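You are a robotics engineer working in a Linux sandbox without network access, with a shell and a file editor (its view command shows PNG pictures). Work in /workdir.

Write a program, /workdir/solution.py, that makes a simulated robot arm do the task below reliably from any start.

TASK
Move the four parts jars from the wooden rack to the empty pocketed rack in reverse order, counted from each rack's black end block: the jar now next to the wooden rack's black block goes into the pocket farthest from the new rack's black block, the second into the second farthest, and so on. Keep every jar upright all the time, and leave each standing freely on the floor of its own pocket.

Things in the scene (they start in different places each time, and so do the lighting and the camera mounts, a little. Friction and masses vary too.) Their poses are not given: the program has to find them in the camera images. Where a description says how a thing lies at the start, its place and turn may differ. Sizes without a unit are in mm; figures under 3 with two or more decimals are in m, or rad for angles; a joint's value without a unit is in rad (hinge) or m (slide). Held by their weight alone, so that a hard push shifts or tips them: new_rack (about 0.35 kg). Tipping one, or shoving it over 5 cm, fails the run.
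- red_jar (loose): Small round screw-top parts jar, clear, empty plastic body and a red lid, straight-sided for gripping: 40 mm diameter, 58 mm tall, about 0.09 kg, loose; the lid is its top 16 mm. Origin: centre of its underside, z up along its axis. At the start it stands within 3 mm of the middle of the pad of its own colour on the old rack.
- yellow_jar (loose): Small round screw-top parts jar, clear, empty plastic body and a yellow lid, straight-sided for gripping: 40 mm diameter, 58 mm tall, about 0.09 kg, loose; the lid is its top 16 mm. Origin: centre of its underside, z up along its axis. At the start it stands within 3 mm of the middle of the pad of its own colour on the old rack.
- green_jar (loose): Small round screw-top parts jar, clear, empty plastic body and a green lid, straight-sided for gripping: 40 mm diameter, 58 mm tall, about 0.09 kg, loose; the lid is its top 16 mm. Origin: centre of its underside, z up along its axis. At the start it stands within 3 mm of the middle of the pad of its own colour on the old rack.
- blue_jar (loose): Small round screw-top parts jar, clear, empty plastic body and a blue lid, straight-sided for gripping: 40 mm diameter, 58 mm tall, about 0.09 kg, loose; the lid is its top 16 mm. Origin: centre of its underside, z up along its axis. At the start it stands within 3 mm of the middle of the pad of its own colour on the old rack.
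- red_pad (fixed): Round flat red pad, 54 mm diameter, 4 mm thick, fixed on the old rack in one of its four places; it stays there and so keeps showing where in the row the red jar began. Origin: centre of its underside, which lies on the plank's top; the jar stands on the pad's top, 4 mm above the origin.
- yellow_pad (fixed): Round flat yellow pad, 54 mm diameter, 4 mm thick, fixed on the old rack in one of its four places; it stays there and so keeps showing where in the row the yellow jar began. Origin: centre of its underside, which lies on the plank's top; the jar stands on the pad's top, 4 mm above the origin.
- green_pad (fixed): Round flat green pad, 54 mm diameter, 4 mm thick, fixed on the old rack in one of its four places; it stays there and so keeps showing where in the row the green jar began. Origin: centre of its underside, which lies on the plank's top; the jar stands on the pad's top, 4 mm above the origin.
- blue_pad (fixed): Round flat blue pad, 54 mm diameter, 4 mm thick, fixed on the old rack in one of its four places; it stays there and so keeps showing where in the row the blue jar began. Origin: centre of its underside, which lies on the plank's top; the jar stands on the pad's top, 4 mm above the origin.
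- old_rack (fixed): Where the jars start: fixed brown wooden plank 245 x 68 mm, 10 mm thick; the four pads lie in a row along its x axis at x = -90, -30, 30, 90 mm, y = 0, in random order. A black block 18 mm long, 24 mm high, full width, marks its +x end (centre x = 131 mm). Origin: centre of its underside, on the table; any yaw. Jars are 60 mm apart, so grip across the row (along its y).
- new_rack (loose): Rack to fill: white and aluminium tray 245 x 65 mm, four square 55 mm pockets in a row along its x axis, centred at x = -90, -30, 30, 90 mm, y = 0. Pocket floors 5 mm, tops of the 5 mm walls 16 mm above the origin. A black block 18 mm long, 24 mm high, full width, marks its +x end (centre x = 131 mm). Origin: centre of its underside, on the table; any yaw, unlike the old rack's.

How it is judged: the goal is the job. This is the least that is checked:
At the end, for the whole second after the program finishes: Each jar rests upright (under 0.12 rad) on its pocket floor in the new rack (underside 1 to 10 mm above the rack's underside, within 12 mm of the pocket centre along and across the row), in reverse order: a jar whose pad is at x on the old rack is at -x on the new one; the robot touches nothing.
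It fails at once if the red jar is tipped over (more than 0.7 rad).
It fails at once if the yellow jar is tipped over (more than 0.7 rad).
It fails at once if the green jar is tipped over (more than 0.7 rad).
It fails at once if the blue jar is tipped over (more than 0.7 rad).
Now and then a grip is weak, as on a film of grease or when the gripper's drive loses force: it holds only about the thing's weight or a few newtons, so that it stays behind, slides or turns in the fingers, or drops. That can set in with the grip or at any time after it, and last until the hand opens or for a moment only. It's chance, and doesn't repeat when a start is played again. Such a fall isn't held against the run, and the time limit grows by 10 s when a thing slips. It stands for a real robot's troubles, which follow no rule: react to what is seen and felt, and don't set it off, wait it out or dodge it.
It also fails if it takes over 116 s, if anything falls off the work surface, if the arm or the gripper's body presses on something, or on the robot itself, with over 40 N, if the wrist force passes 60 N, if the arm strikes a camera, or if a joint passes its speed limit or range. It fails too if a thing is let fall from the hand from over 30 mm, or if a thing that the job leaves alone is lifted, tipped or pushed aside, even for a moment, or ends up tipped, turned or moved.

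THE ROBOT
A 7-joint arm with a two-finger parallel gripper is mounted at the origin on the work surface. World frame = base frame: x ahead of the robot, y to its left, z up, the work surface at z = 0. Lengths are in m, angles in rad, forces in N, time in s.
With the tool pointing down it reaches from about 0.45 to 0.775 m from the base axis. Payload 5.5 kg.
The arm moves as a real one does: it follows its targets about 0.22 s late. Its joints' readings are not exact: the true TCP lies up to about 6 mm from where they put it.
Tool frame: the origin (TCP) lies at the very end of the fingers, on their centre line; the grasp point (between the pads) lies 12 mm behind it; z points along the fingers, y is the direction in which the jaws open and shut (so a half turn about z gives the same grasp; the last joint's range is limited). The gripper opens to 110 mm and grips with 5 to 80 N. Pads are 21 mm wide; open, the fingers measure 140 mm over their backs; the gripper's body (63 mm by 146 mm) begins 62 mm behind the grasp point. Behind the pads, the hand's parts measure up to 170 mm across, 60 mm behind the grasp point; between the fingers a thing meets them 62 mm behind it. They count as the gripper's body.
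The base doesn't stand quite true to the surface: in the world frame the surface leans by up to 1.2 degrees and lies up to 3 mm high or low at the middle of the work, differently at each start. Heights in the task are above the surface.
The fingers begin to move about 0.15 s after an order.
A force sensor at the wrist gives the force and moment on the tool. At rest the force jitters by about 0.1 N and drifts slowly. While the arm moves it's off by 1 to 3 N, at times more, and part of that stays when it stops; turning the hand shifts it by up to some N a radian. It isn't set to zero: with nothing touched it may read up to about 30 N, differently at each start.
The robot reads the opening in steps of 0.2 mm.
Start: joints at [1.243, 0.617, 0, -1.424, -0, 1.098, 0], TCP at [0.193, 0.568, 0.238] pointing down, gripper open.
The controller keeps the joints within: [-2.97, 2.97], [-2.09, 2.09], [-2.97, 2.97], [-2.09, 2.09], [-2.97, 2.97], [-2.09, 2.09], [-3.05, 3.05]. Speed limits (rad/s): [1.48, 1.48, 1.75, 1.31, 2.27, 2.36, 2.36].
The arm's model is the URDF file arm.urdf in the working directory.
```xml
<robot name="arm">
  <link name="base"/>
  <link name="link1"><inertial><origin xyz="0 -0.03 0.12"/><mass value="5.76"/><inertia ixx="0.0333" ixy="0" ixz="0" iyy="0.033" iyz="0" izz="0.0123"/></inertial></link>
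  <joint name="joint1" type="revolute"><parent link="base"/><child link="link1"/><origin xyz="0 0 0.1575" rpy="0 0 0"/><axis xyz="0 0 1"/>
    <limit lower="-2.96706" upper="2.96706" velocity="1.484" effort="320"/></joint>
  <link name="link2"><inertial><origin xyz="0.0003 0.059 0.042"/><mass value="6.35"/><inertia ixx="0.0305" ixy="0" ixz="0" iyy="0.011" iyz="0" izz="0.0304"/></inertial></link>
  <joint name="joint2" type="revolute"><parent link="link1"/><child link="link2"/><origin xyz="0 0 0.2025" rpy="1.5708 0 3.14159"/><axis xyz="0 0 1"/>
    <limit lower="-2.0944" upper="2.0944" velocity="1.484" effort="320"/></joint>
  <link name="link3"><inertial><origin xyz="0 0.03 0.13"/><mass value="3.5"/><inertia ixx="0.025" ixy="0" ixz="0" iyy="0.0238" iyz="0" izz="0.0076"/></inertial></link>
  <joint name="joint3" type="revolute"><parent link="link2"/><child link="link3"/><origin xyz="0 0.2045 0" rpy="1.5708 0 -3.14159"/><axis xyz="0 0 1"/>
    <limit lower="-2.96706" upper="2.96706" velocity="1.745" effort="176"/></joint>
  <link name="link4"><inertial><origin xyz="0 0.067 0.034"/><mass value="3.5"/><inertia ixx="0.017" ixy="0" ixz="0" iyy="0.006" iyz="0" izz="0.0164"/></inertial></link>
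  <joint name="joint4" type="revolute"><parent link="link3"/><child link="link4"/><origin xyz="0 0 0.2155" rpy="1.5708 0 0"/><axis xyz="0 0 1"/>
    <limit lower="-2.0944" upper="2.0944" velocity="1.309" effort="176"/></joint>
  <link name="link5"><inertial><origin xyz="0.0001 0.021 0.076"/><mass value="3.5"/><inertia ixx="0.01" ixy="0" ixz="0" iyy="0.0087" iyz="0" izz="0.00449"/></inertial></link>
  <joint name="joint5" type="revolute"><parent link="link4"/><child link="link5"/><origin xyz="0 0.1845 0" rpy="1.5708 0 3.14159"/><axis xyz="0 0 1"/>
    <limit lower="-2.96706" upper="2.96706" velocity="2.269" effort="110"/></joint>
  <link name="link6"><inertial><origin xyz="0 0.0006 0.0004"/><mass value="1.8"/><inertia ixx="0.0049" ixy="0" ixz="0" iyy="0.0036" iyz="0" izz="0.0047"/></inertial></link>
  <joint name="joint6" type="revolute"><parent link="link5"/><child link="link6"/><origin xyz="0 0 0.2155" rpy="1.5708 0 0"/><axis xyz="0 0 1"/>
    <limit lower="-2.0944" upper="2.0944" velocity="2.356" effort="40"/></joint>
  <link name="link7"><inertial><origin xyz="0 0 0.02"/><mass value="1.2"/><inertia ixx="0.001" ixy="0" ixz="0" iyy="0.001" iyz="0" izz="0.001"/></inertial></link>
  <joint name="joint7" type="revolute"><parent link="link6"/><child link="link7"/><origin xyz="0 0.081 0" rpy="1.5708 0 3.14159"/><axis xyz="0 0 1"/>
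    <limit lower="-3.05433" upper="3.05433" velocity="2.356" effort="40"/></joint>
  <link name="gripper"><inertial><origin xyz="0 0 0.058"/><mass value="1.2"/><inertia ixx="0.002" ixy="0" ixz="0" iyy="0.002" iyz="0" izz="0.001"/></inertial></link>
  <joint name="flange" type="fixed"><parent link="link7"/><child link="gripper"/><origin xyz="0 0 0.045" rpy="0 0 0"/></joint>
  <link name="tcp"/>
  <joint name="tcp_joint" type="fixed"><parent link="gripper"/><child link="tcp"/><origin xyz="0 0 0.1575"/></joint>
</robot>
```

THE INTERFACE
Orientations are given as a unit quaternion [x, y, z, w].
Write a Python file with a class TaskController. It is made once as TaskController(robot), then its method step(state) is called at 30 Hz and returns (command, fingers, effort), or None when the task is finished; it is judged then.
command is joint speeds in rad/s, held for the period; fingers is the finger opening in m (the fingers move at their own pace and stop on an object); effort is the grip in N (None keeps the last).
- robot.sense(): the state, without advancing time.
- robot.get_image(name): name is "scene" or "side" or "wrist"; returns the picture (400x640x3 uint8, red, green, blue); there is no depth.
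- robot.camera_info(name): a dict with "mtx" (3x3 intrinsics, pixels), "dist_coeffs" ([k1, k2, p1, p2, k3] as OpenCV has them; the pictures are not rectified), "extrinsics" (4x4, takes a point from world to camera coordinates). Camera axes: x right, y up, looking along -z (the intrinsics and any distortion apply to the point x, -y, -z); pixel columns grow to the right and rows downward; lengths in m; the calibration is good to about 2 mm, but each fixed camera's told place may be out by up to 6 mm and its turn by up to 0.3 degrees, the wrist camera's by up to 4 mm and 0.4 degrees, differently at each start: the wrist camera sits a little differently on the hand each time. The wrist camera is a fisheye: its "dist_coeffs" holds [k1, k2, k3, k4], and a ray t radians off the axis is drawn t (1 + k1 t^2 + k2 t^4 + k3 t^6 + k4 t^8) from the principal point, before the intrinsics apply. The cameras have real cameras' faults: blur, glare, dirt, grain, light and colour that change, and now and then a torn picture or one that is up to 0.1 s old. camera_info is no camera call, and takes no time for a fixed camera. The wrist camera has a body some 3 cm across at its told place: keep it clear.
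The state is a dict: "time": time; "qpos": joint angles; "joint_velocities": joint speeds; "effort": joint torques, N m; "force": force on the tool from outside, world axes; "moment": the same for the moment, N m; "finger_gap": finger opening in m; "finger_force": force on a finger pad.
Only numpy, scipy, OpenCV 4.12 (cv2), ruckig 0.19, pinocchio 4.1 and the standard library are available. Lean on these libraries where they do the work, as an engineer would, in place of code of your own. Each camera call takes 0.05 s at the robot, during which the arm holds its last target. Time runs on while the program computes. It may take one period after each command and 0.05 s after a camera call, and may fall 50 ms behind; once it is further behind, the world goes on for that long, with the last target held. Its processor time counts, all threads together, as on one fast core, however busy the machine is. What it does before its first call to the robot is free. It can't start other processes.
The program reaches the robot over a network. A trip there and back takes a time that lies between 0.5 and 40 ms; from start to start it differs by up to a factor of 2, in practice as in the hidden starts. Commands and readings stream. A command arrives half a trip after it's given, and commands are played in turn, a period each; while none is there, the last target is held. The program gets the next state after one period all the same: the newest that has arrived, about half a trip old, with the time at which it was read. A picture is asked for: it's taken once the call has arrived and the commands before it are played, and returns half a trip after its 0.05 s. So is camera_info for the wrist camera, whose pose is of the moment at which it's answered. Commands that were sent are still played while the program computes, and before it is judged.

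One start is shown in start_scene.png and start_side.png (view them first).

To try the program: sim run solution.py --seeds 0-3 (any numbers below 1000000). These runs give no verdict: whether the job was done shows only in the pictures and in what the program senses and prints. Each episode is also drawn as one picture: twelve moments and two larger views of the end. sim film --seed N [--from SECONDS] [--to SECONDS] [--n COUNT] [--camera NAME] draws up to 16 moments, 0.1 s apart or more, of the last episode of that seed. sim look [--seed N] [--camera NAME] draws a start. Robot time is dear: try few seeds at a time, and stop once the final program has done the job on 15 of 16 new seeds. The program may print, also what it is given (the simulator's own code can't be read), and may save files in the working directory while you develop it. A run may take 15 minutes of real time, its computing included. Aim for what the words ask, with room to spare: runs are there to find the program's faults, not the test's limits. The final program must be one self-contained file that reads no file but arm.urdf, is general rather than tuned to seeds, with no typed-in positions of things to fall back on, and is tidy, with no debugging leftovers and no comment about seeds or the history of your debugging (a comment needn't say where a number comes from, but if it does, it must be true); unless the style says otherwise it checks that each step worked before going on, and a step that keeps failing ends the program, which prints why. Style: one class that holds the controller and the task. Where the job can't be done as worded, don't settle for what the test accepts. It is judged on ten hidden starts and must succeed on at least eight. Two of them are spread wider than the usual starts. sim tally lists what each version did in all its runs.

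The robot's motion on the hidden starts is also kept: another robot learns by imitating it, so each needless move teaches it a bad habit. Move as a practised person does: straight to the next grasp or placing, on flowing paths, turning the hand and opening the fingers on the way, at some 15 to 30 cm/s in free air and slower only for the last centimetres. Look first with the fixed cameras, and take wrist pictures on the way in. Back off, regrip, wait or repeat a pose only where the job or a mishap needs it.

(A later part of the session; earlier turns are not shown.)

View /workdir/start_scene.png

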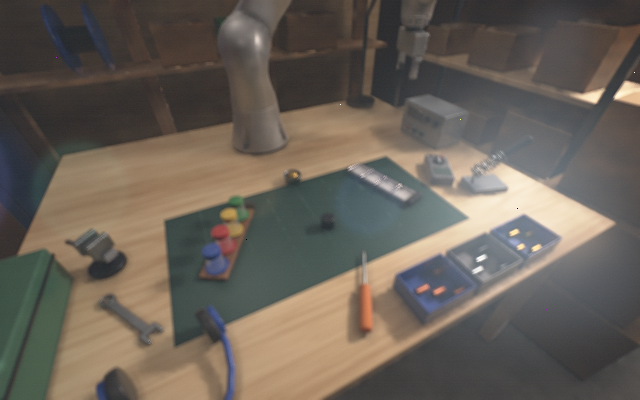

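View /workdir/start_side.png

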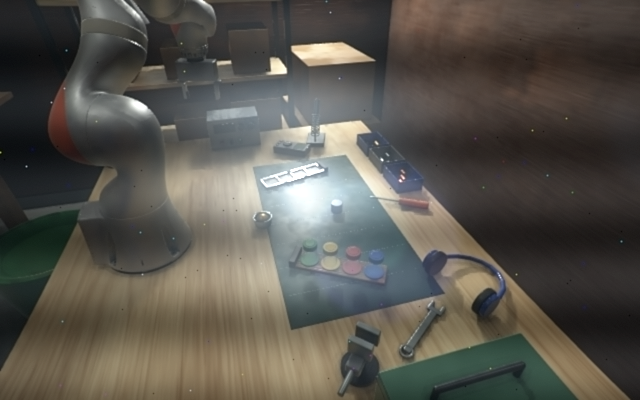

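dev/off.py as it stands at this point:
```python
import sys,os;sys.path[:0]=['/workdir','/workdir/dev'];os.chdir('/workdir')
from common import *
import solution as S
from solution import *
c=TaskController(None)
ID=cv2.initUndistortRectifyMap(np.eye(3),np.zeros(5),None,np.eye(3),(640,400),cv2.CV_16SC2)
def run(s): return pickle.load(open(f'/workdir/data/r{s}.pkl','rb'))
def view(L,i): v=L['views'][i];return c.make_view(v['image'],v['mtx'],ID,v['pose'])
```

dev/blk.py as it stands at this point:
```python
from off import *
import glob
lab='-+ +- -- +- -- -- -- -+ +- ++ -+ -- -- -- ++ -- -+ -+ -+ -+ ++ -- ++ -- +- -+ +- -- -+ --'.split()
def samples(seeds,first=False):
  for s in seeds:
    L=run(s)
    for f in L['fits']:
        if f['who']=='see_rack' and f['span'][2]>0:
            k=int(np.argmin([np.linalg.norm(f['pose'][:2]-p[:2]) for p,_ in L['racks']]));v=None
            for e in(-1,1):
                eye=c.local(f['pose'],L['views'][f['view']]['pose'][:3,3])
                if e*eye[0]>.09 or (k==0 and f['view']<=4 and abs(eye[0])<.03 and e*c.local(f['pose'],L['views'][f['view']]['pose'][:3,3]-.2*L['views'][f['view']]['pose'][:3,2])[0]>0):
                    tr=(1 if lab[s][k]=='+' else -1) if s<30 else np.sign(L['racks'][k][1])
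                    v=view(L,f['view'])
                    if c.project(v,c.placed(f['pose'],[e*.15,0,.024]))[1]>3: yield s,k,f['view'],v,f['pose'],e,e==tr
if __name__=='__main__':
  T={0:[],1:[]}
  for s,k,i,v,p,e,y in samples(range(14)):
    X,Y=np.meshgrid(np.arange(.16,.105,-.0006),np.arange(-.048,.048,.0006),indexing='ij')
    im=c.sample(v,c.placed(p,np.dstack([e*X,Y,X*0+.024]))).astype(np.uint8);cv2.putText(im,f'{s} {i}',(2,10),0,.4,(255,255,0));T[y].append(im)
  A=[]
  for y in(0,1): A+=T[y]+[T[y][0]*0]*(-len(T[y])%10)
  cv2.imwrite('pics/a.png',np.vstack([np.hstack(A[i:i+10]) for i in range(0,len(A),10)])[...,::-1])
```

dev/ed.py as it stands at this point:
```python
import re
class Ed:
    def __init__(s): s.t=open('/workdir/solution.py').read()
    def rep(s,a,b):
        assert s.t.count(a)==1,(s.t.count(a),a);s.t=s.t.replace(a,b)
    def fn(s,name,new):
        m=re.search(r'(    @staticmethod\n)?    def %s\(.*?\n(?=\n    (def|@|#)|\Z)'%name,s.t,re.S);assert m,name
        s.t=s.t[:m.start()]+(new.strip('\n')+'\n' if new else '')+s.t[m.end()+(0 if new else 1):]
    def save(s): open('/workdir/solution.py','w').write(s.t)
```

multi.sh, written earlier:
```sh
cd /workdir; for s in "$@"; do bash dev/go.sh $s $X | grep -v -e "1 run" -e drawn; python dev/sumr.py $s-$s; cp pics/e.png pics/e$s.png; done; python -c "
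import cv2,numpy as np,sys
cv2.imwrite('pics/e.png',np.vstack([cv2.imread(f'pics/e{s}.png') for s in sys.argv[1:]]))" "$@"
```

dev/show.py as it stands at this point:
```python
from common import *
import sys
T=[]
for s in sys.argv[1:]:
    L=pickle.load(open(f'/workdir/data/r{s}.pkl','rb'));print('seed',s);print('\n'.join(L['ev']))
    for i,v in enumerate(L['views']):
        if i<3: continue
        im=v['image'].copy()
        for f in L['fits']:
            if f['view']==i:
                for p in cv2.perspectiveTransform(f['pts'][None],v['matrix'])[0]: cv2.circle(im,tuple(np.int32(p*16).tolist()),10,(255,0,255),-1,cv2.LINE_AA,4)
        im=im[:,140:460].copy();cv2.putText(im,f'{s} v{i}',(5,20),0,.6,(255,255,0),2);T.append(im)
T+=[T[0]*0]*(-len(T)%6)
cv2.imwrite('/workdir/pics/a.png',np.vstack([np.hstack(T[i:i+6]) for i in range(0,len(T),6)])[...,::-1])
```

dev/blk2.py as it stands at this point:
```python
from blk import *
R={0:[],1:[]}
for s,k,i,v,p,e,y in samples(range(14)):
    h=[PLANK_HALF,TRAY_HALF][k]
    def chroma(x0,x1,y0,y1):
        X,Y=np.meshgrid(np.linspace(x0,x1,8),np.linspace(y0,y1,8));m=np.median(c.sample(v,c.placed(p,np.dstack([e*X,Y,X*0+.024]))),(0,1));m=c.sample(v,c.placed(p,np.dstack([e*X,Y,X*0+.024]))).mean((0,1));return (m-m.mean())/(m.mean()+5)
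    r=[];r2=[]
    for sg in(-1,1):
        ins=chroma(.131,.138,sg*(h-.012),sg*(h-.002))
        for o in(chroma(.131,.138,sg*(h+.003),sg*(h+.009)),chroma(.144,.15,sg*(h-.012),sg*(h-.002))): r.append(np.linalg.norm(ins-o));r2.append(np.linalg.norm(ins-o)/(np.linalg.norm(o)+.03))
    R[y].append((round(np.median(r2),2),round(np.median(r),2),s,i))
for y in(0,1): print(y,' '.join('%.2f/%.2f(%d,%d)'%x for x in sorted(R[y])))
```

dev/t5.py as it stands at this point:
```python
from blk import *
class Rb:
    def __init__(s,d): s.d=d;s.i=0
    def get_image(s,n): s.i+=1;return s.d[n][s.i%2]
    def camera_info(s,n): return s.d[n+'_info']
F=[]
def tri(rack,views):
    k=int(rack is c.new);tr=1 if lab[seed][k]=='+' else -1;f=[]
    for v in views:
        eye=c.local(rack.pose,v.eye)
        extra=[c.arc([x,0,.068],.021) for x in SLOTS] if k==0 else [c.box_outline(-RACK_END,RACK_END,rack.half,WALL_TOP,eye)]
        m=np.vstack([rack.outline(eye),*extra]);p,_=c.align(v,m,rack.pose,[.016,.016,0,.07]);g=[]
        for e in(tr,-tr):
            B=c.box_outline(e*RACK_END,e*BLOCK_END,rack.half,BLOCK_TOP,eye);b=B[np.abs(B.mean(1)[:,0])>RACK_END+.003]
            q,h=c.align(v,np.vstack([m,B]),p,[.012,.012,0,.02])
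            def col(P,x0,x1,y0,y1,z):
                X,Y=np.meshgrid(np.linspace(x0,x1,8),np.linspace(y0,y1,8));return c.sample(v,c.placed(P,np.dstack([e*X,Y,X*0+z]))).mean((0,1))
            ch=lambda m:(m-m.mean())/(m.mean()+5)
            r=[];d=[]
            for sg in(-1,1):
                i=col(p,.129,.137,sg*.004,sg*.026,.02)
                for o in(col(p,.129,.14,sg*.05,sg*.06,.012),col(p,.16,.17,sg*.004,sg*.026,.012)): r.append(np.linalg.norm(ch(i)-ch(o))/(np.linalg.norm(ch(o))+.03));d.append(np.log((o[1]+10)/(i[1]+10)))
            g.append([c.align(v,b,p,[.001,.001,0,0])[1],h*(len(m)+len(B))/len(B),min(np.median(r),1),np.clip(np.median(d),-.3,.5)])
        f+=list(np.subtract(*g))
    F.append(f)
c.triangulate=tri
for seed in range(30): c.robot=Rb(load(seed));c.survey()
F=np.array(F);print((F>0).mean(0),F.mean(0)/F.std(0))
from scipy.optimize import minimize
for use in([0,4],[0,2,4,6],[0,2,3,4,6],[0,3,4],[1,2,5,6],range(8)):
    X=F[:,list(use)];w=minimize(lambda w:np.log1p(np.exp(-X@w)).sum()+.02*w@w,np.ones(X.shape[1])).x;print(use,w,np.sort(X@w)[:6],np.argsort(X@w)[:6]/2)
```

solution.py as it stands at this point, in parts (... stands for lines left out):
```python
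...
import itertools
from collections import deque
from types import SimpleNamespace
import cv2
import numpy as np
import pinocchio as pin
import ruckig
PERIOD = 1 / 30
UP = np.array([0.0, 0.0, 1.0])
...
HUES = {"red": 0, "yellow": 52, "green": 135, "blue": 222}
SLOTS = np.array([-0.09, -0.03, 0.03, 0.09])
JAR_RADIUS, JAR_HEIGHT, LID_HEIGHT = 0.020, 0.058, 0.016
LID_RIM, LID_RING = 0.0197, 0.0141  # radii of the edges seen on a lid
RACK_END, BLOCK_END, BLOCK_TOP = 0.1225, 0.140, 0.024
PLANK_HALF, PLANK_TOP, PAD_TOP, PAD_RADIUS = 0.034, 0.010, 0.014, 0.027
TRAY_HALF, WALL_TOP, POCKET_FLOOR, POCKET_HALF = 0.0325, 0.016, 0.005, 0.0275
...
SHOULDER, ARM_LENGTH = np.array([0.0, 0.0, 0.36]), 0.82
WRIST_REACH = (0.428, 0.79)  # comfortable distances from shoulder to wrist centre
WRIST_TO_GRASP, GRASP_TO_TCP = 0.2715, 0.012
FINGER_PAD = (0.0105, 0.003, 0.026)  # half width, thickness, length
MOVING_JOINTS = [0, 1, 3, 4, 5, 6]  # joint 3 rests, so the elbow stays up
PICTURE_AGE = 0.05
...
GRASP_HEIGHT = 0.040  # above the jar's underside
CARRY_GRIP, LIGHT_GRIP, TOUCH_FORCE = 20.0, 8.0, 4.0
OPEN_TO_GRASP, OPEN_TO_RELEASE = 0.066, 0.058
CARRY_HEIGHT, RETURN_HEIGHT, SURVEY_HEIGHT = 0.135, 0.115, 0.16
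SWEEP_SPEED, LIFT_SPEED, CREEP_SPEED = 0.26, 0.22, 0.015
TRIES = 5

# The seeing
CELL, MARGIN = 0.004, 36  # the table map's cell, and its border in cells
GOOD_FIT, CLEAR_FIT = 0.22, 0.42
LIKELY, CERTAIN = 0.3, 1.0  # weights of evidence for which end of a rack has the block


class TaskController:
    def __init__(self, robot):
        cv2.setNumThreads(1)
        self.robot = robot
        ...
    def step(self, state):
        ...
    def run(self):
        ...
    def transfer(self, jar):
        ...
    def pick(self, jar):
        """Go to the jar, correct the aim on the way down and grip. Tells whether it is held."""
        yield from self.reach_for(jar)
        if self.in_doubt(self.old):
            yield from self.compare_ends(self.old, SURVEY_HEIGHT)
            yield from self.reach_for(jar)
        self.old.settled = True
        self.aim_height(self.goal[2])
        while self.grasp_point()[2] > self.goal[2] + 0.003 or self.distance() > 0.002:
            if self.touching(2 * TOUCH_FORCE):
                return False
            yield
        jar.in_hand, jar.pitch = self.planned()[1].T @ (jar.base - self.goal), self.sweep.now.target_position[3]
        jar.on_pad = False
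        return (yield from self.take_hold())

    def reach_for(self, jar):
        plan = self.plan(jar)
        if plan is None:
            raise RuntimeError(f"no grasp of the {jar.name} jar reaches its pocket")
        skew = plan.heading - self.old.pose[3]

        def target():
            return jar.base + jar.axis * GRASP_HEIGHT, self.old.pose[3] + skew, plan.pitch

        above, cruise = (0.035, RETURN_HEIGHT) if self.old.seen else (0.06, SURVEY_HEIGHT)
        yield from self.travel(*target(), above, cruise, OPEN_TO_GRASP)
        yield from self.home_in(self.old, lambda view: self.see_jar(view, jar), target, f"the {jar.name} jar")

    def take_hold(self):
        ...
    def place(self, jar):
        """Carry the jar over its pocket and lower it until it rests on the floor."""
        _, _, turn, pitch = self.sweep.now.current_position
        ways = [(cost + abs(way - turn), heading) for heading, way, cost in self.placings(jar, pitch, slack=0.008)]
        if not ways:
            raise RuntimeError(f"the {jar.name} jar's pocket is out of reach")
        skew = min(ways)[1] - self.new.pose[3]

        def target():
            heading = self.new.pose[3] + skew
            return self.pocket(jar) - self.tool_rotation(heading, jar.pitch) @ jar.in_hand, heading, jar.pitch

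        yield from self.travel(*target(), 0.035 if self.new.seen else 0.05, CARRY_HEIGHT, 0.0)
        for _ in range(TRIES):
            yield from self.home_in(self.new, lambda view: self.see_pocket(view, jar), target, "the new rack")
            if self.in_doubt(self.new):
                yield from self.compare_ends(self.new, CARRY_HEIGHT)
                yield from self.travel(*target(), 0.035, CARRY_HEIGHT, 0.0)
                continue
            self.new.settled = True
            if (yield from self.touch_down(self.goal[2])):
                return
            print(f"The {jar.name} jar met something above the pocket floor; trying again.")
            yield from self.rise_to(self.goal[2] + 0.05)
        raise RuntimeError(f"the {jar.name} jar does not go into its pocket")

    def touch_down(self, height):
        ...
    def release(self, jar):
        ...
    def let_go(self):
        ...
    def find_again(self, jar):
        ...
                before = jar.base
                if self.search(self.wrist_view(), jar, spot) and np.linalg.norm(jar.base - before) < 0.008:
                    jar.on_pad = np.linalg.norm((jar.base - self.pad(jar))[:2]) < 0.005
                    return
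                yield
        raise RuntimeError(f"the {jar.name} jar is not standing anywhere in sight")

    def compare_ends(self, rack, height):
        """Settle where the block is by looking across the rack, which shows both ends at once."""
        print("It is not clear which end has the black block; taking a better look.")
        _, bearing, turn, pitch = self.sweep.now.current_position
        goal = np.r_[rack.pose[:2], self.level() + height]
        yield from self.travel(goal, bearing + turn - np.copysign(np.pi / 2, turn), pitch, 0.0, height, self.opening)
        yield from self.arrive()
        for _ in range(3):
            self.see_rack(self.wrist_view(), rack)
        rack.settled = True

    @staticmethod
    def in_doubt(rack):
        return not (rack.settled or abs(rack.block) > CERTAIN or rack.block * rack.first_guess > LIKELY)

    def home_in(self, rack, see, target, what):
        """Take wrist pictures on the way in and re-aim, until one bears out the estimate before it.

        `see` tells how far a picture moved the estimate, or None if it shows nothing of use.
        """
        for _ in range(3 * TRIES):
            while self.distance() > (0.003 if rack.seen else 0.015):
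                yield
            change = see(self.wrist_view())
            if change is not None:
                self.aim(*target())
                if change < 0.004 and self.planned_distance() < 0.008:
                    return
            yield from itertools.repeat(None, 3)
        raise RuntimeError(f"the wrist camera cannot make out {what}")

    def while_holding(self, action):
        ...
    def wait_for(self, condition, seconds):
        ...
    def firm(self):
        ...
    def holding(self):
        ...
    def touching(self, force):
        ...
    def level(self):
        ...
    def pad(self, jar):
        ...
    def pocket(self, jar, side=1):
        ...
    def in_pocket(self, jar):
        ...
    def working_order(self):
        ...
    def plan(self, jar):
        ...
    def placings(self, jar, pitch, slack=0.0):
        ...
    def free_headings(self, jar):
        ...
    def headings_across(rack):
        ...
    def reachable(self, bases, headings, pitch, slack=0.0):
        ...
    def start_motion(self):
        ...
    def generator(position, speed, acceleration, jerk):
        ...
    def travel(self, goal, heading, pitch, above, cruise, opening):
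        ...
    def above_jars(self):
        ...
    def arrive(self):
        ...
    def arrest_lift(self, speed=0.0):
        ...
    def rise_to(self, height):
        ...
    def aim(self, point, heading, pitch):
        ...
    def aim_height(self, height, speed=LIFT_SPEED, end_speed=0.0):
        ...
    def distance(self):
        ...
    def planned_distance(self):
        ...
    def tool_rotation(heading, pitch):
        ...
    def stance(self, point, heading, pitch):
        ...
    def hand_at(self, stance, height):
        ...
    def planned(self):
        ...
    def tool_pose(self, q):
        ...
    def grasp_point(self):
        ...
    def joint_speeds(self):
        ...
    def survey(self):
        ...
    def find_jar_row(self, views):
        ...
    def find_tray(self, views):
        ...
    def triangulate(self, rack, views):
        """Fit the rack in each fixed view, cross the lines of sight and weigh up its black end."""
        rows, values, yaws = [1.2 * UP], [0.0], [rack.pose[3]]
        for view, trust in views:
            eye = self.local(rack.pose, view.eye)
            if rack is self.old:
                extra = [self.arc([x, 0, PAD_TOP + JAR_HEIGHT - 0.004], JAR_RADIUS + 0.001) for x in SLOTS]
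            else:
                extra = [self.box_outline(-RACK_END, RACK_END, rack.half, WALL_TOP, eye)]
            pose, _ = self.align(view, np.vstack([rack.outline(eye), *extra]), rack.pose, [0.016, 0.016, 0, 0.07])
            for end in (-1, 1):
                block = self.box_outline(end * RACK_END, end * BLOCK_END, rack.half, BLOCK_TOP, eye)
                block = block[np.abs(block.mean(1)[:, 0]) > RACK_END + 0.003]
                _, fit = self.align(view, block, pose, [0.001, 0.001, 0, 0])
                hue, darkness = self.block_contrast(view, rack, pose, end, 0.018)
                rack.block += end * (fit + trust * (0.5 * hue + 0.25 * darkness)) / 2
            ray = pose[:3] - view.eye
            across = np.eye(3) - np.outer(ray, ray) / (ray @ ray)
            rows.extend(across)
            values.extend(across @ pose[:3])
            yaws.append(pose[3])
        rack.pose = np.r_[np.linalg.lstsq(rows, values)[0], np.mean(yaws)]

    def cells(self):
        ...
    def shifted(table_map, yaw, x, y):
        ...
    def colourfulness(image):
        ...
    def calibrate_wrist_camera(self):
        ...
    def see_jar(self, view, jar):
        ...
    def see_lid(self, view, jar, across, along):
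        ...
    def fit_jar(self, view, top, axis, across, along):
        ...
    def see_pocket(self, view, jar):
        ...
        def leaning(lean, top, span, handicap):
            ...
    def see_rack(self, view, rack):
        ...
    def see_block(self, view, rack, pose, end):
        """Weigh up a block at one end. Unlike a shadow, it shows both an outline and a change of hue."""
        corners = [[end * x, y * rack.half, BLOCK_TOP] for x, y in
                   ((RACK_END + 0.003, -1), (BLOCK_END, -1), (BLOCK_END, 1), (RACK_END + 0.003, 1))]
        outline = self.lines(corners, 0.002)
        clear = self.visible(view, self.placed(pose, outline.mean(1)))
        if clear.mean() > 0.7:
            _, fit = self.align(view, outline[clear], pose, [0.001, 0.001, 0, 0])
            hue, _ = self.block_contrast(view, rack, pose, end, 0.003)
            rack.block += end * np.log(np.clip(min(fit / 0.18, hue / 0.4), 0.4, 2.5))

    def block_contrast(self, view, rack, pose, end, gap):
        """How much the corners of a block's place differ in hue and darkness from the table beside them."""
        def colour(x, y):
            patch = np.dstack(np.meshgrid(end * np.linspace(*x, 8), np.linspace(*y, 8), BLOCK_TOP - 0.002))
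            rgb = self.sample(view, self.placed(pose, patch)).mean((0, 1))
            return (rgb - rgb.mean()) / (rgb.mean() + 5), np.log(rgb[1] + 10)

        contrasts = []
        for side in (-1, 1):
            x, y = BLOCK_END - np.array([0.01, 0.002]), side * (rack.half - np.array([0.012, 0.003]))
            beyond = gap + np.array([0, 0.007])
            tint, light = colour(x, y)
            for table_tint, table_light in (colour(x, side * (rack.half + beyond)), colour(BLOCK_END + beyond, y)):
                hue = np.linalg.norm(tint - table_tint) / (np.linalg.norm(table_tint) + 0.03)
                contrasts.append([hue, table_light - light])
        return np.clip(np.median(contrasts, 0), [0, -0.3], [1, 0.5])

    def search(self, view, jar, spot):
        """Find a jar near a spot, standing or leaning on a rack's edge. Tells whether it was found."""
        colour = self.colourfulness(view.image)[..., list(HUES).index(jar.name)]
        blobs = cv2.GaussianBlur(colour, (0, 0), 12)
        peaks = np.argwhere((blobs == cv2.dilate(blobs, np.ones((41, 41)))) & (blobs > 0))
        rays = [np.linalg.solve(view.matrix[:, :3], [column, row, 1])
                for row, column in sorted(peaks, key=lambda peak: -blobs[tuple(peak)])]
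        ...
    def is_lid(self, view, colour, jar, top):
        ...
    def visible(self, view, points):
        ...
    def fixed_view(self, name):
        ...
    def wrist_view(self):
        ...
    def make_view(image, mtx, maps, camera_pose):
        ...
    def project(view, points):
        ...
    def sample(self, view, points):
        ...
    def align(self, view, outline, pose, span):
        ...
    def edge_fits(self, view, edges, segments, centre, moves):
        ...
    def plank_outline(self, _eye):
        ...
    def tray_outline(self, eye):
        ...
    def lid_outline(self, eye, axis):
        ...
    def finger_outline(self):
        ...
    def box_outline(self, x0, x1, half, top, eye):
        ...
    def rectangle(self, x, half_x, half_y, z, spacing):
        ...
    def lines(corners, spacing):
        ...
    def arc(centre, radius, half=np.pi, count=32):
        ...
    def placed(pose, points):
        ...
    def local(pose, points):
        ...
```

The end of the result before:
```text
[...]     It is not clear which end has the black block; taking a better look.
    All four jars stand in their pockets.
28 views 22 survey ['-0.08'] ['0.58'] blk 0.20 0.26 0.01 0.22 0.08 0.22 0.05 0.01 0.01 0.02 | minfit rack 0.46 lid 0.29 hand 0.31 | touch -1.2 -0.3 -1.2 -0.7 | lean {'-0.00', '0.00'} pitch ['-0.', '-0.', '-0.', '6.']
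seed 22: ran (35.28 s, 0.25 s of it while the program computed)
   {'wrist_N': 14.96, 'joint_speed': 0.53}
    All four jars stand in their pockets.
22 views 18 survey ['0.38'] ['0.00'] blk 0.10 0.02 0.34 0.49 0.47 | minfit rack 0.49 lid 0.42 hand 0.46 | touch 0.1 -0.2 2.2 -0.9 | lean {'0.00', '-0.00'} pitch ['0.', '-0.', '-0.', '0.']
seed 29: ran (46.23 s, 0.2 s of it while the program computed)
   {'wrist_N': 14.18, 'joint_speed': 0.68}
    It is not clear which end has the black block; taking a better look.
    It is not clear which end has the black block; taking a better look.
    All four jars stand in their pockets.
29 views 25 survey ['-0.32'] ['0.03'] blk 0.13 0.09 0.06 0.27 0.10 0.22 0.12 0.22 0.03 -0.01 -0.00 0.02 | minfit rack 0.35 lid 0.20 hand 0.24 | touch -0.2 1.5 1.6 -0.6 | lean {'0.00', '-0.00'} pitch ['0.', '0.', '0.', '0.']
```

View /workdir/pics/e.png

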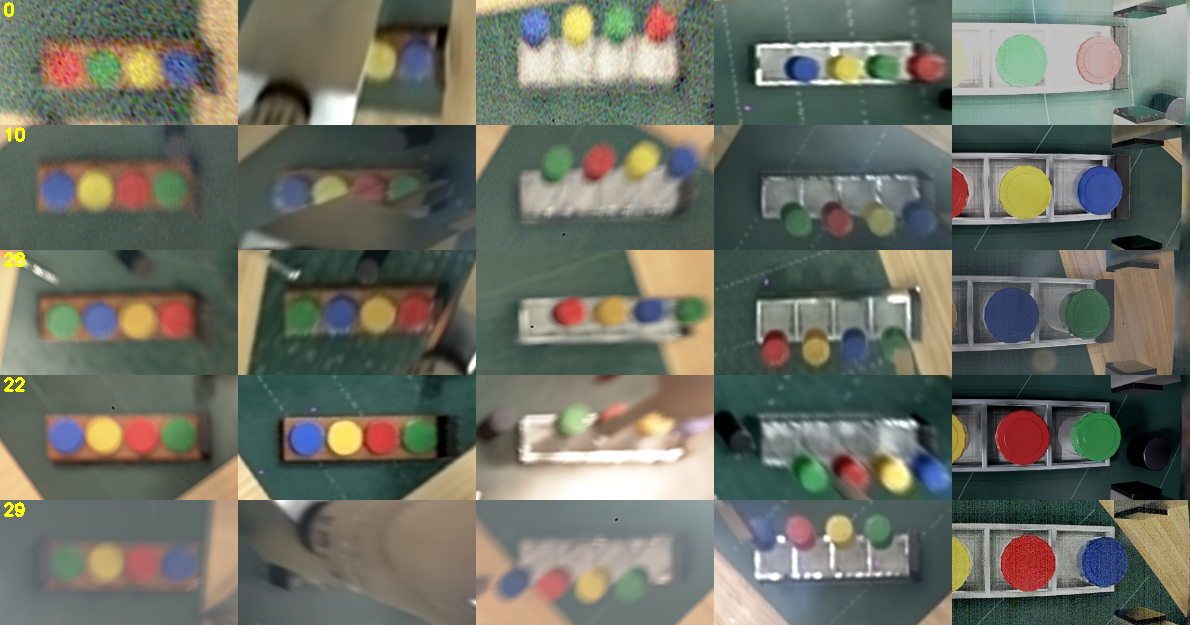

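```bash
cd /workdir; python dev/show.py 29 | sed -n 1,42p; python - <<'E'
import sys;sys.path.insert(0,'dev')
from off import *
L=run(29);M=run(28);I=[L['views'][i]['image'] for i in(3,4,5,9,10,11)]+[M['views'][i]['image'] for i in(3,5,6)]
cv2.imwrite('pics/a.png',np.vstack([np.hstack(I[i:i+3]) for i in(0,3,6)])[...,::-1])
E
```

View /workdir/pics/a.png

```text
seed 29
0.00 v0 calibrate_wrist_camera 168 [ 3.2 -1.6 -2.9  0. ] [ 3.2 -1.6 -2.9  0. ] 0.48
0.00 survey -0.32 0.03 ['green', 'yellow', 'red', 'blue']
0.00 pick green
3.10 v3 see_rack 108 [ 530.7  241.8   -4.7 1653.7] [-5.1 -6.  -3.9 40.4] 0.42
3.10 v3 see_block 51 [ 530.9  242.8   -4.7 1653.7] [0.2 1.  0.  0. ] 0.13
3.10 v3 see_lid [540.5 151.5   9.3] [ 2.3 -0.6  0. ] 0.30
3.60 v4 see_rack 96 [ 530.7  243.    -5.2 1655.4] [-0.   1.2 -0.5  1.7] 0.45
3.60 v4 see_block 39 [ 530.4  241.9   -5.2 1655.4] [-0.3 -1.1  0.   0. ] 0.09
3.60 v4 see_lid [540.7 152.8   8.8] [ 2.4 -0.5  0. ] 0.35
5.27 v5 see_rack 145 [ 531.   242.9   -4.9 1639.4] [  0.3  -0.1   0.3 -16.1] 0.42
5.27 v5 see_block 51 [ 530.3  242.7   -4.9 1639.4] [-0.7 -0.2  0.   0. ] 0.06
5.27 v5 see_block 47 [ 531.6  241.9   -4.9 1639.4] [ 0.6 -1.   0.   0. ] 0.27
5.27 v6 see_rack 145 [ 530.9  242.8   -4.6 1644.4] [-0.1 -0.1  0.3  5. ] 0.42
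5.27 v6 see_block 51 [ 530.4  242.4   -4.6 1644.4] [-0.5 -0.4 -0.   0. ] 0.10
5.27 v6 see_block 47 [ 531.6  241.8   -4.6 1644.4] [ 0.7 -1.1  0.   0. ] 0.22
5.27 v7 see_rack 147 [ 530.8  242.7   -5.1 1648.2] [-0.1 -0.2 -0.5  3.8] 0.43
5.27 v7 see_block 51 [ 530.3  241.9   -5.1 1648.2] [-0.5 -0.7  0.   0. ] 0.12
5.27 v7 see_block 47 [ 530.3  241.7   -5.1 1648.2] [-0.5 -1.   0.   0. ] 0.22
6.96 v8 see_rack 87 [ 531.5  244.3   -4.8 1652.8] [0.7 1.7 0.3 4.7] 0.35
6.96 v8 see_lid [541.  155.8   9.2] [2.  2.7 0. ] 0.27
8.36 picked True [-101.4    0. ] 0.0397 20.0
11.66 v9 leaning [ 415.2 -166.3   99.2] [-0.1 -0.4  1.8] 0.26
11.66 v9 see_rack 131 [ 467.5 -238.7    5.4 2392.9] [-4.6 -2.2  2.7 12.9] 0.49
11.66 v9 see_block 49 [ 467.8 -238.2    5.4 2392.9] [0.3 0.4 0.  0. ] 0.03
11.66 inhand [ 0.2  0.3 38.2] 0.00 inf 3.44 -0.88
13.29 v10 leaning [ 532.6 -297.4   59.8] [0.2 0.1 2.2] 0.24
13.29 v10 see_rack 151 [ 468.7 -238.8    5.9 2378.5] [  1.2  -0.1   0.5 -14.5] 0.50
13.29 inhand [ 0.1 -0.2 37.8] 0.00 1.2 3.44 -0.88
14.88 v11 see_rack 308 [ 468.  -237.8    5.9 2366.7] [ -0.7   0.9   0.  -11.8] 0.51
14.88 v11 see_block 49 [ 467.6 -238.1    5.9 2366.7] [-0.4 -0.3  0.   0. ] -0.01
14.88 v12 see_rack 306 [ 468.3 -238.1    5.9 2371.7] [ 0.3 -0.2  0.   5. ] 0.50
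14.88 v12 see_block 49 [ 467.7 -238.2    5.9 2371.7] [-0.6 -0.1  0.   0. ] -0.00
14.88 v13 see_rack 308 [ 468.1 -238.1    5.9 2371.7] [-0.2  0.   0.   0. ] 0.52
14.88 v13 see_block 49 [ 468.2 -237.7    5.9 2371.7] [0.1 0.3 0.  0. ] 0.02
16.64 v14 leaning [ 531.2 -299.7   85. ] [ 0.1 -0.5  1.3] 0.25
16.64 v14 see_rack 189 [ 468.4 -238.9    6.8 2380.6] [ 0.2 -0.8  0.8  8.9] 0.50
16.64 inhand [ 0.4  0.3 38.7] 0.00 1.2 3.44 -3.63
17.60 touch True -0.2
17.80 v15 see_lid [ 533.3 -300.    11.6] [-0.3  0.9 -0.2] 0.20
17.80 pick yellow
20.97 v16 see_rack 144 [ 530.5  243.6   -5.6 1654.8] [-1.1  0.9 -0.7  2. ] 0.39
```

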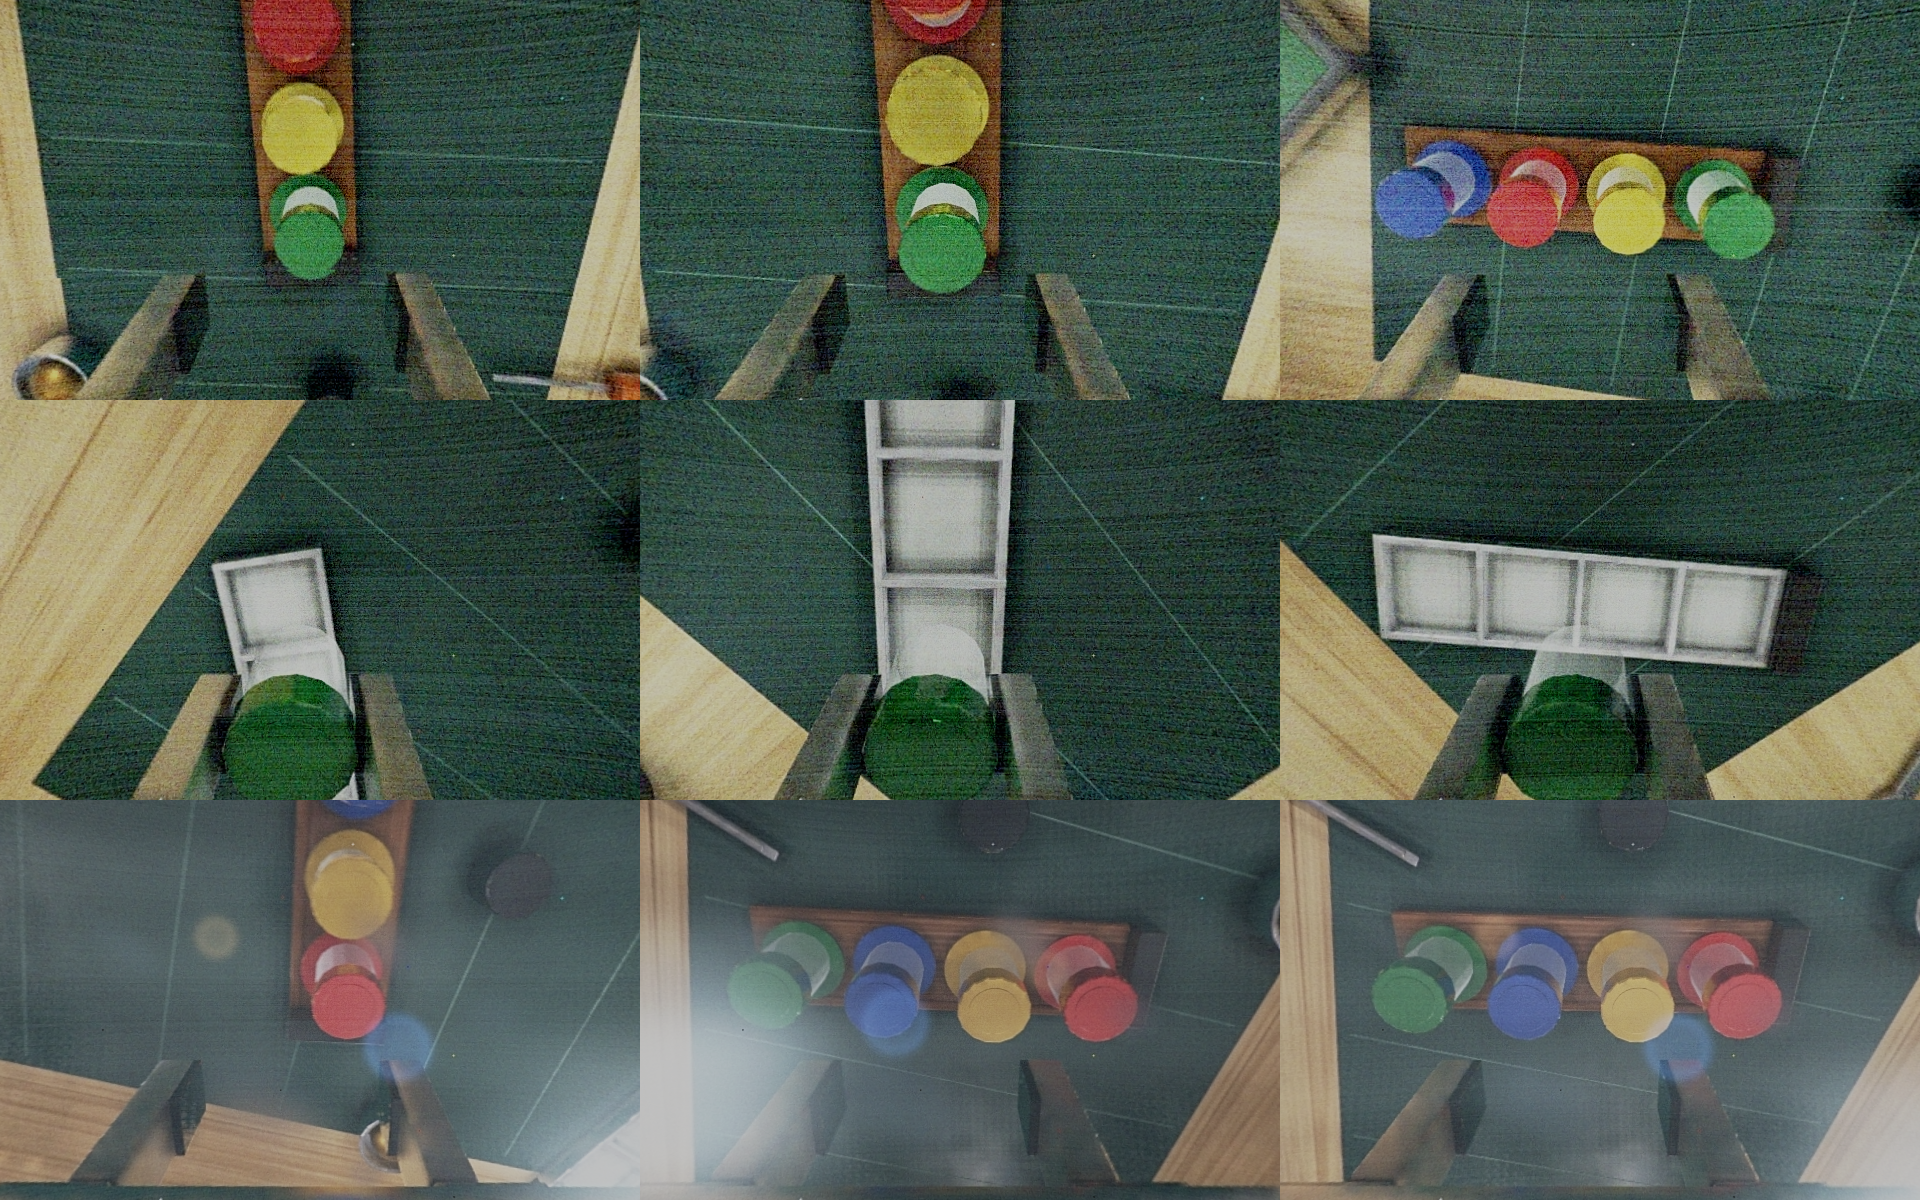

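```bash
cd /workdir; cat > dev/blk3.py <<'E'
from blk import *
D=[]
for s in [*range(14),18,22,26,28,29]:
    L=run(s);seen=set()
    for _,k,i,v,p,e,y in samples([s]): D.append((s,k,i,v,p,e,y));seen.add((i,e))
    for f in L['fits']:
        if f['who']=='see_block':
            p=f['start'];e=int(np.sign(c.local(p,f['pts'][0])[0]));k=int(np.argmin([np.linalg.norm(p[:2]-q[:2]) for q,_ in L['racks']]))
            if (f['view'],e) not in seen: D.append((s,k,f['view'],view(L,f['view']),p,e,e==(1 if lab[s][k]=='+' else -1)))
def feats(v,p,e,h,gap=.003):
    def col(x,y):
        rgb=c.sample(v,c.placed(p,np.dstack(np.meshgrid(e*np.linspace(*x,14),np.linspace(*y,14),.023)))).mean((0,1));return (rgb-rgb.mean())/(rgb.mean()+5),np.log(rgb[1]+10)
    R=[]
    for sd in(-1,1):
        x,y=BLOCK_END-np.array([.011,.001]),sd*(h-np.array([.011,.001]));b=gap+np.array([0,.008]);ti,li=col(x,y)
        for to,lo in(col(x,sd*(h+b)),col(BLOCK_END+b,y)):
            n=np.linalg.norm(to);R.append([np.linalg.norm(ti-to)/(n+.03),(to-ti)@to/n/(n+.03),(to-ti)@to/n/(n+.1),lo-li])
    return np.sort(np.array(R),0)
F=np.array([feats(v,p,e,[PLANK_HALF,TRAY_HALF][k]) for s,k,i,v,p,e,y in D]);Y=np.array([d[-1] for d in D]);print(len(Y),Y.sum())
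def rep(n,x):
    o=np.argsort(x);print(n,'\n  blocks',' '.join('%.2f(%d,%d)'%(x[i],D[i][0],D[i][2]) for i in o[Y[o]][:8]),'\n  none  ',' '.join('%.2f(%d,%d)'%(x[i],D[i][0],D[i][2]) for i in o[~Y[o]][::-1][:8]))
for j in range(3):
    for r in(0,1): rep((j,r),F[:,r,j])
E
python dev/blk3.py
```

```text
Traceback (most recent call last):
  File "/workdir/dev/blk3.py", line 5, in <module>
    for _,k,i,v,p,e,y in samples([s]): D.append((s,k,i,v,p,e,y));seen.add((i,e))
                         ~~~~~~~^^^^^
  File "/workdir/dev/blk.py", line 9, in samples
    k=int(np.argmin([np.linalg.norm(f['pose'][:2]-p[:2]) for p,_ in L['racks']]));v=None
                                                                    ~^^^^^^^^^
KeyError: 'racks'
```

```bash
cd /workdir; sed -i 's/22,26,28/22,28/' dev/blk3.py; python dev/blk3.py
```

```text
101 45
(0, 0) 
  blocks 0.06(0,4) 0.20(28,3) 0.39(6,14) 0.39(28,4) 0.41(0,3) 0.45(29,6) 0.46(1,3) 0.46(29,7) 
  none   0.83(29,5) 0.73(29,6) 0.63(29,7) 0.46(18,3) 0.38(18,4) 0.26(10,6) 0.16(29,9) 0.15(0,14)
(0, 1) 
  blocks 0.22(28,3) 0.37(0,4) 0.43(28,4) 0.44(0,3) 0.48(28,7) 0.49(28,5) 0.50(29,6) 0.51(28,6) 
  none   1.22(29,5) 0.94(29,6) 0.93(29,7) 0.46(18,3) 0.43(18,4) 0.34(3,5) 0.30(3,6) 0.27(10,6)
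(1, 0) 
  blocks -0.06(0,4) 0.03(1,13) 0.09(0,3) 0.09(28,3) 0.21(29,5) 0.27(29,6) 0.30(29,7) 0.34(6,14) 
  none   0.39(18,3) 0.31(18,4) 0.03(1,12) 0.01(29,11) 0.00(29,13) -0.00(22,4) -0.01(28,9) -0.01(22,3)
(1, 1) 
  blocks 0.01(0,4) 0.06(1,13) 0.14(28,3) 0.22(29,5) 0.35(29,7) 0.37(29,6) 0.39(28,4) 0.41(0,3) 
  none   0.40(18,3) 0.37(18,4) 0.34(29,6) 0.25(29,5) 0.10(12,6) 0.05(1,12) 0.03(29,11) 0.03(28,9)
(2, 0) 
  blocks -0.03(0,4) 0.03(1,13) 0.05(0,3) 0.08(28,3) 0.17(29,5) 0.21(29,6) 0.25(29,7) 0.27(6,14) 
  none   0.33(18,3) 0.24(18,4) 0.03(1,12) 0.01(29,11) 0.00(29,13) -0.00(22,4) -0.01(28,9) -0.01(22,3)
(2, 1) 
  blocks 0.00(0,4) 0.05(1,13) 0.12(28,3) 0.18(29,5) 0.26(0,3) 0.29(29,7) 0.29(28,4) 0.30(29,6) 
  none   0.33(18,3) 0.30(18,4) 0.22(29,6) 0.17(29,5) 0.09(12,6) 0.04(1,12) 0.03(29,11) 0.02(28,9)
```

```bash
cd /workdir; python - <<'E'
t=open('dev/blk3.py').read().split('def feats')[0]
open('dev/blkd.py','w').write(t)
open('dev/blk3.py','w').write('''from blkd import *
def feats(v,p,e,h,gap=.003):
    def col(x,y): return c.sample(v,c.placed(p,np.dstack(np.meshgrid(e*np.linspace(*x,14),np.linspace(*y,14),.023)))).mean((0,1))+1
    R=[]
    for sd in(-1,1):
        x,y=BLOCK_END-np.array([.009,.001]),sd*(h-np.array([.011,.001]));b=gap+np.array([0,.007]);i=col(x,y)
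        for o in(col(x,sd*(h+b)),col(BLOCK_END+b,y)):
            to=o/o.mean()-1;ti=i/i.mean()-1;n=np.linalg.norm(to);R.append([(to-ti)@to/(n*n+.005)*i.mean()/(i.mean()+8),np.log((o[1]+10)/(i[1]+10))])
    R=np.sort(np.array(R),0)
    o=c.lines([[e*x,y*h,BLOCK_TOP] for x,y in((RACK_END+.003,-1),(BLOCK_END,-1),(BLOCK_END,1),(RACK_END+.003,1))],.002)
    return [c.align(v,o,p,[.001,.001,0,0])[1],np.clip(R[0,0],-.3,.7),np.clip(R[1,0],-.3,.7),np.clip(R[0,1],-.3,.7),1]
F=np.array([feats(v,p,e,[PLANK_HALF,TRAY_HALF][k]) for s,k,i,v,p,e,y in D]);Y=np.array([d[-1] for d in D])*2-1
from scipy.optimize import minimize
for use in([0,1,4],[0,1,2,3,4]):
    X=F[:,use]*Y[:,None];w=minimize(lambda w:np.log1p(np.exp(-X@w)).sum()+.003*w[:-1]@w[:-1],np.ones(len(use))).x;print(w)
    for i in np.argsort(X@w)[:14]: print('  ',D[i][0],D[i][2],Y[i],'%.1f'%(X[i]@w),F[i,:4].round(2))
''')
E
python dev/blk3.py
```

```text
[13.656  18.181  -4.1597]
   28 3 1 -0.9 [0.2  0.03 0.08 0.06]
   18 3 -1 1.5 [0.11 0.06 0.07 0.13]
   18 4 -1 1.6 [ 0.19 -0.    0.02  0.12]
   9 15 -1 2.1 [ 0.42 -0.2  -0.14  0.09]
   1 13 1 2.2 [ 0.52 -0.04 -0.   -0.27]
   29 5 -1 2.3 [ 0.25 -0.08  0.37 -0.09]
   29 5 1 2.3 [0.06 0.31 0.32 0.03]
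   22 4 -1 2.3 [ 0.13  0.    0.   -0.02]
   22 3 -1 3.0 [ 0.1  -0.01 -0.   -0.01]
   0 4 1 3.0 [ 0.56 -0.02 -0.01  0.41]
   1 12 -1 3.0 [0.07 0.01 0.01 0.07]
   29 6 -1 3.6 [ 0.21 -0.12  0.36 -0.09]
   29 13 -1 3.7 [ 0.02  0.01  0.04 -0.01]
   7 4 -1 3.9 [ 0.12 -0.08 -0.03  0.05]
[13.7145 16.8755  2.4309  0.6603 -4.387 ]
   28 3 1 -0.9 [0.2  0.03 0.08 0.06]
   18 3 -1 1.5 [0.11 0.06 0.07 0.13]
   29 5 -1 1.5 [ 0.25 -0.08  0.37 -0.09]
   18 4 -1 1.7 [ 0.19 -0.    0.02  0.12]
   1 13 1 1.8 [ 0.52 -0.04 -0.   -0.27]
   9 15 -1 2.3 [ 0.42 -0.2  -0.14  0.09]
   29 5 1 2.5 [0.06 0.31 0.32 0.03]
   22 4 -1 2.6 [ 0.13  0.    0.   -0.02]
   29 6 -1 2.8 [ 0.21 -0.12  0.36 -0.09]
   0 4 1 3.1 [ 0.56 -0.02 -0.01  0.41]
   22 3 -1 3.2 [ 0.1  -0.01 -0.   -0.01]
   1 12 -1 3.2 [0.07 0.01 0.01 0.07]
   29 13 -1 3.8 [ 0.02  0.01  0.04 -0.01]
   7 4 -1 4.0 [ 0.12 -0.08 -0.03  0.05]
```

```bash
cd /workdir/dev; python - <<'E'
from ed import *
e=Ed()
e.rep("LIKELY, CERTAIN = 0.3, 1.0","LIKELY, CERTAIN = 0.3, 0.8")
e.rep("Unlike a shadow, it shows both an outline and a change of hue.","It has an outline and, unlike a shadow, is greyer than all round it.")
e.rep('''            hue, _ = self.block_contrast(view, rack, pose, end, 0.003)
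            rack.block += end * np.log(np.clip(min(fit / 0.18, hue / 0.4), 0.4, 2.5))''','''            greyness, _ = self.block_contrast(view, rack, pose, end, 0.003).min(0)
            rack.block += end * np.clip(3 * fit + 4 * greyness - 0.87, -1.2, 1.2)''')
e.rep('''                hue, darkness = self.block_contrast(view, rack, pose, end, 0.018)
                rack.block += end * (fit + trust * (0.5 * hue + 0.25 * darkness)) / 2''','''                greyness, darkness = np.median(self.block_contrast(view, rack, pose, end, 0.018), 0)
                rack.block += end * (fit + trust * (0.5 * greyness + 0.25 * darkness)) / 2''')
e.fn('block_contrast','''
    def block_contrast(self, view, rack, pose, end, gap):
        """How much greyer and darker the corners of a block's place are than four patches of table by them."""
        def colour(x, y):
            xs, ys = np.meshgrid(end * np.linspace(*x, 14), np.linspace(*y, 14))
            rgb = self.sample(view, self.placed(pose, np.dstack([xs, ys, 0 * xs + BLOCK_TOP - 0.001]))).mean((0, 1)) + 1
            return rgb / rgb.mean() - 1, rgb.mean()

        beyond = gap + np.array([0, 0.007])
        contrasts = []
        for side in (-1, 1):
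            x, y = BLOCK_END - np.array([0.009, 0.001]), side * (rack.half - np.array([0.011, 0.001]))
            tint, light = colour(x, y)
            for table_tint, table_light in (colour(x, side * (rack.half + beyond)), colour(BLOCK_END + beyond, y)):
                greyness = (table_tint - tint) @ table_tint / (table_tint @ table_tint + 0.005)
                greyness *= light / (light + 8)  # near black a tint means little
                contrasts.append([greyness, np.log((table_light + 10) / (light + 10))])
        return np.clip(contrasts, -0.3, 0.7)
''')
e.save()
t=open('t5.py').read()
a=t.index("            def col(");b=t.index("        f+=list")
t=t[:a]+"            C=c.block_contrast(v,rack,p,e,.018);C2=c.block_contrast(v,rack,q,e,.018);g.append([c.align(v,b,p,[.001,.001,0,0])[1],h*(len(m)+len(B))/len(B),*np.median(C,0),*C.mean(0),*C.min(0),*C2.mean(0)])\n"+t[b:]
t=t.replace("([0,4],[0,2,4,6],[0,2,3,4,6],[0,3,4],[1,2,5,6],range(8))","([0,2,3,10,12,13],[0,4,5,10,14,15],[0,6,7,10,16,17],[1,8,9,11,18,19],[0,8,9,10,18,19])")
t+="x=F[:,[0,2,3,10,12,13]]@[1,.5,.25,1,.3,.15]/2;print(np.sort(x)[:12],x.mean(),x.std())\nx=F[:,[0,4,5,10,14,15]]@[1,.5,.25,1,.3,.15]/2;print(np.sort(x)[:12],x.mean(),x.std())\n"
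open('t5.py','w').write(t)
E
OMP_NUM_THREADS=1 python t5.py
```

```text
Traceback (most recent call last):
  File "/workdir/dev/t5.py", line 20, in <module>
    for seed in range(30): c.robot=Rb(load(seed));c.survey()
                                                  ~~~~~~~~^^
  File "/workdir/solution.py", line 498, in survey
    self.triangulate(rack, views)
    ~~~~~~~~~~~~~~~~^^^^^^^^^^^^^
  File "/workdir/dev/t5.py", line 10, in tri
    eye=c.local(rack.pose,v.eye)
                          ^^^^^
AttributeError: 'tuple' object has no attribute 'eye'
```

```bash
cd /workdir/dev; sed -i 's/for v in views/for v,_ in views/' t5.py; OMP_NUM_THREADS=1 python t5.py
```

```text
[0.9333 0.8167 0.85   0.65   0.8    0.6    0.7667 0.4833 0.7833 0.6167 0.8833 0.9    0.75   0.4333 0.7333 0.4667 0.7167 0.3167 0.7667 0.4667] [ 1.269   0.9306  0.9877  0.5132  0.9365  0.405   0.8363  0.022   0.8949  0.4586  1.5383  1.3868  0.5566  0.0391  0.5682  0.0076  0.5523 -0.069   0.546
  0.0613]
[0, 2, 3, 10, 12, 13] [4.3187 3.8199 1.4297 7.4327 2.2622 2.4844] [-0.5097 -0.4527  0.0304  0.0806  0.6602  1.5738] [29.5  1.  22.5  8.  13.5 17.5]
[0, 4, 5, 10, 14, 15] [4.9051 3.7087 0.7176 7.5561 2.5374 2.7171] [-0.3319 -0.2039 -0.1974  0.0241  0.2067  1.2146] [29.5 22.5  1.   8.  13.5 15. ]
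[0, 6, 7, 10, 16, 17] [ 4.9038  3.2179 -1.0097  8.0772  2.195   1.7629] [-0.7728 -0.4339  0.1334  0.5505  0.5934  1.0589] [22.5  8.   1.  15.  13.5  0.5]
[1, 8, 9, 11, 18, 19] [5.2855 4.0799 1.1138 8.1474 2.598  2.9079] [-0.855  -0.7239 -0.5244  0.5182  0.5629  0.8869] [ 8.  22.5  1.  14.  29.5 14.5]
[0, 8, 9, 10, 18, 19] [4.8947 3.0862 0.7278 7.9739 2.577  2.103 ] [-0.339  -0.3042 -0.287  -0.1767  0.8716  1.1777] [22.5  8.  29.5  1.  13.5 15. ]
[-0.0685 -0.0465 -0.0044  0.0164  0.045   0.1071  0.1171  0.124   0.1511  0.1576  0.1576  0.1637] 0.3329613234483471 0.1756375363798095
[-0.0757 -0.0499  0.0008  0.0053  0.0343  0.1     0.1133  0.1183  0.1315  0.1368  0.1452  0.1582] 0.3212932366669702 0.17617820964349099
```

```bash
cd /workdir/dev; python - <<'E'
from ed import *
e=Ed()
e.rep("self.compare_ends(self.old, SURVEY_HEIGHT)","self.compare_ends(self.old, self.see_jar, jar, SURVEY_HEIGHT)")
e.rep("self.compare_ends(self.new, CARRY_HEIGHT)","self.compare_ends(self.new, self.see_pocket, jar, CARRY_HEIGHT)")
e.rep("def compare_ends(self, rack, height)","def compare_ends(self, rack, see, jar, height)")
e.rep("self.see_rack(self.wrist_view(), rack)","see(self.wrist_view(), jar)")
e.rep('''lambda view: self.see_jar(view, jar), target, f"the {jar.name} jar")''','self.see_jar, jar, target)')
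e.rep('''lambda view: self.see_pocket(view, jar), target, "the new rack")''','self.see_pocket, jar, target)')
e.rep("def home_in(self, rack, see, target, what)","def home_in(self, rack, see, jar, target)")
e.rep("change = see(self.wrist_view())","change = see(self.wrist_view(), jar)")
e.rep('''f"the wrist camera cannot make out {what}"''','''f"the wrist camera gives no steady aim for the {jar.name} jar"''')
e.save()
E
cd ..; X=dev/drop.py bash dev/multi.sh 26 12;  python dev/show.py 26 12| grep -e DROP -e LOST -e search -e touch -e seed -e ARREST
```

```text
seed 26: ran (10.81 s, 0.72 s of it while the program computed)
   {'wrist_N': 4.54, 'joint_speed': 0.29}
    The green jar is not where it should be; looking for it.
    Stopped: the green jar is not standing anywhere in sight
26 views 11 survey ['0.31'] ['-0.58'] blk 0.48 0.42 | minfit rack 0.63 lid 0.37 hand  | touch  | lean set() pitch ['0.']
seed 12: ran (14.7 s, 0.57 s of it while the program computed)
   {'wrist_N': 17.57, 'joint_speed': 0.3}
    The grip is weak; gripping again.
    The blue jar is not where it should be; looking for it.
    Stopped: the blue jar is not standing anywhere in sight
12 views 11 survey ['-0.71'] ['-0.25'] blk 0.65 0.66 | minfit rack 0.53 lid 0.48 hand  | touch  | lean set() pitch ['0.']
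seed 26
5.40 DROP
5.87 LOST [602.4  97.2 134.1]
7.27 v5 search False [536.  327.4  10. ] [  0.   0. 100.]
7.43 v6 search False [536.  327.4  10. ] [  0.   0. 100.]
7.61 v7 search False [536.  327.4  10. ] [  0.   0. 100.]
8.72 v8 search False [536.  327.4  10. ] [  0.   0. 100.]
8.93 v9 search False [536.  327.4  10. ] [  0.   0. 100.]
9.12 v10 search False [536.  327.4  10. ] [  0.   0. 100.]
seed 12
7.33 ARREST
9.56 DROP
9.99 LOST [ 595.5 -197.2  137.1]
9.99 ARREST
11.32 v5 search False [ 404.5 -382.9   16.1] [  0.   0. 100.]
11.51 v6 search False [ 404.5 -382.9   16.1] [  0.   0. 100.]
11.67 v7 search False [ 404.5 -382.9   16.1] [  0.   0. 100.]
12.73 v8 search False [ 404.5 -382.9   16.1] [  0.   0. 100.]
12.88 v9 search False [ 404.5 -382.9   16.1] [  0.   0. 100.]
13.04 v10 search False [ 404.5 -382.9   16.1] [  0.   0. 100.]
```

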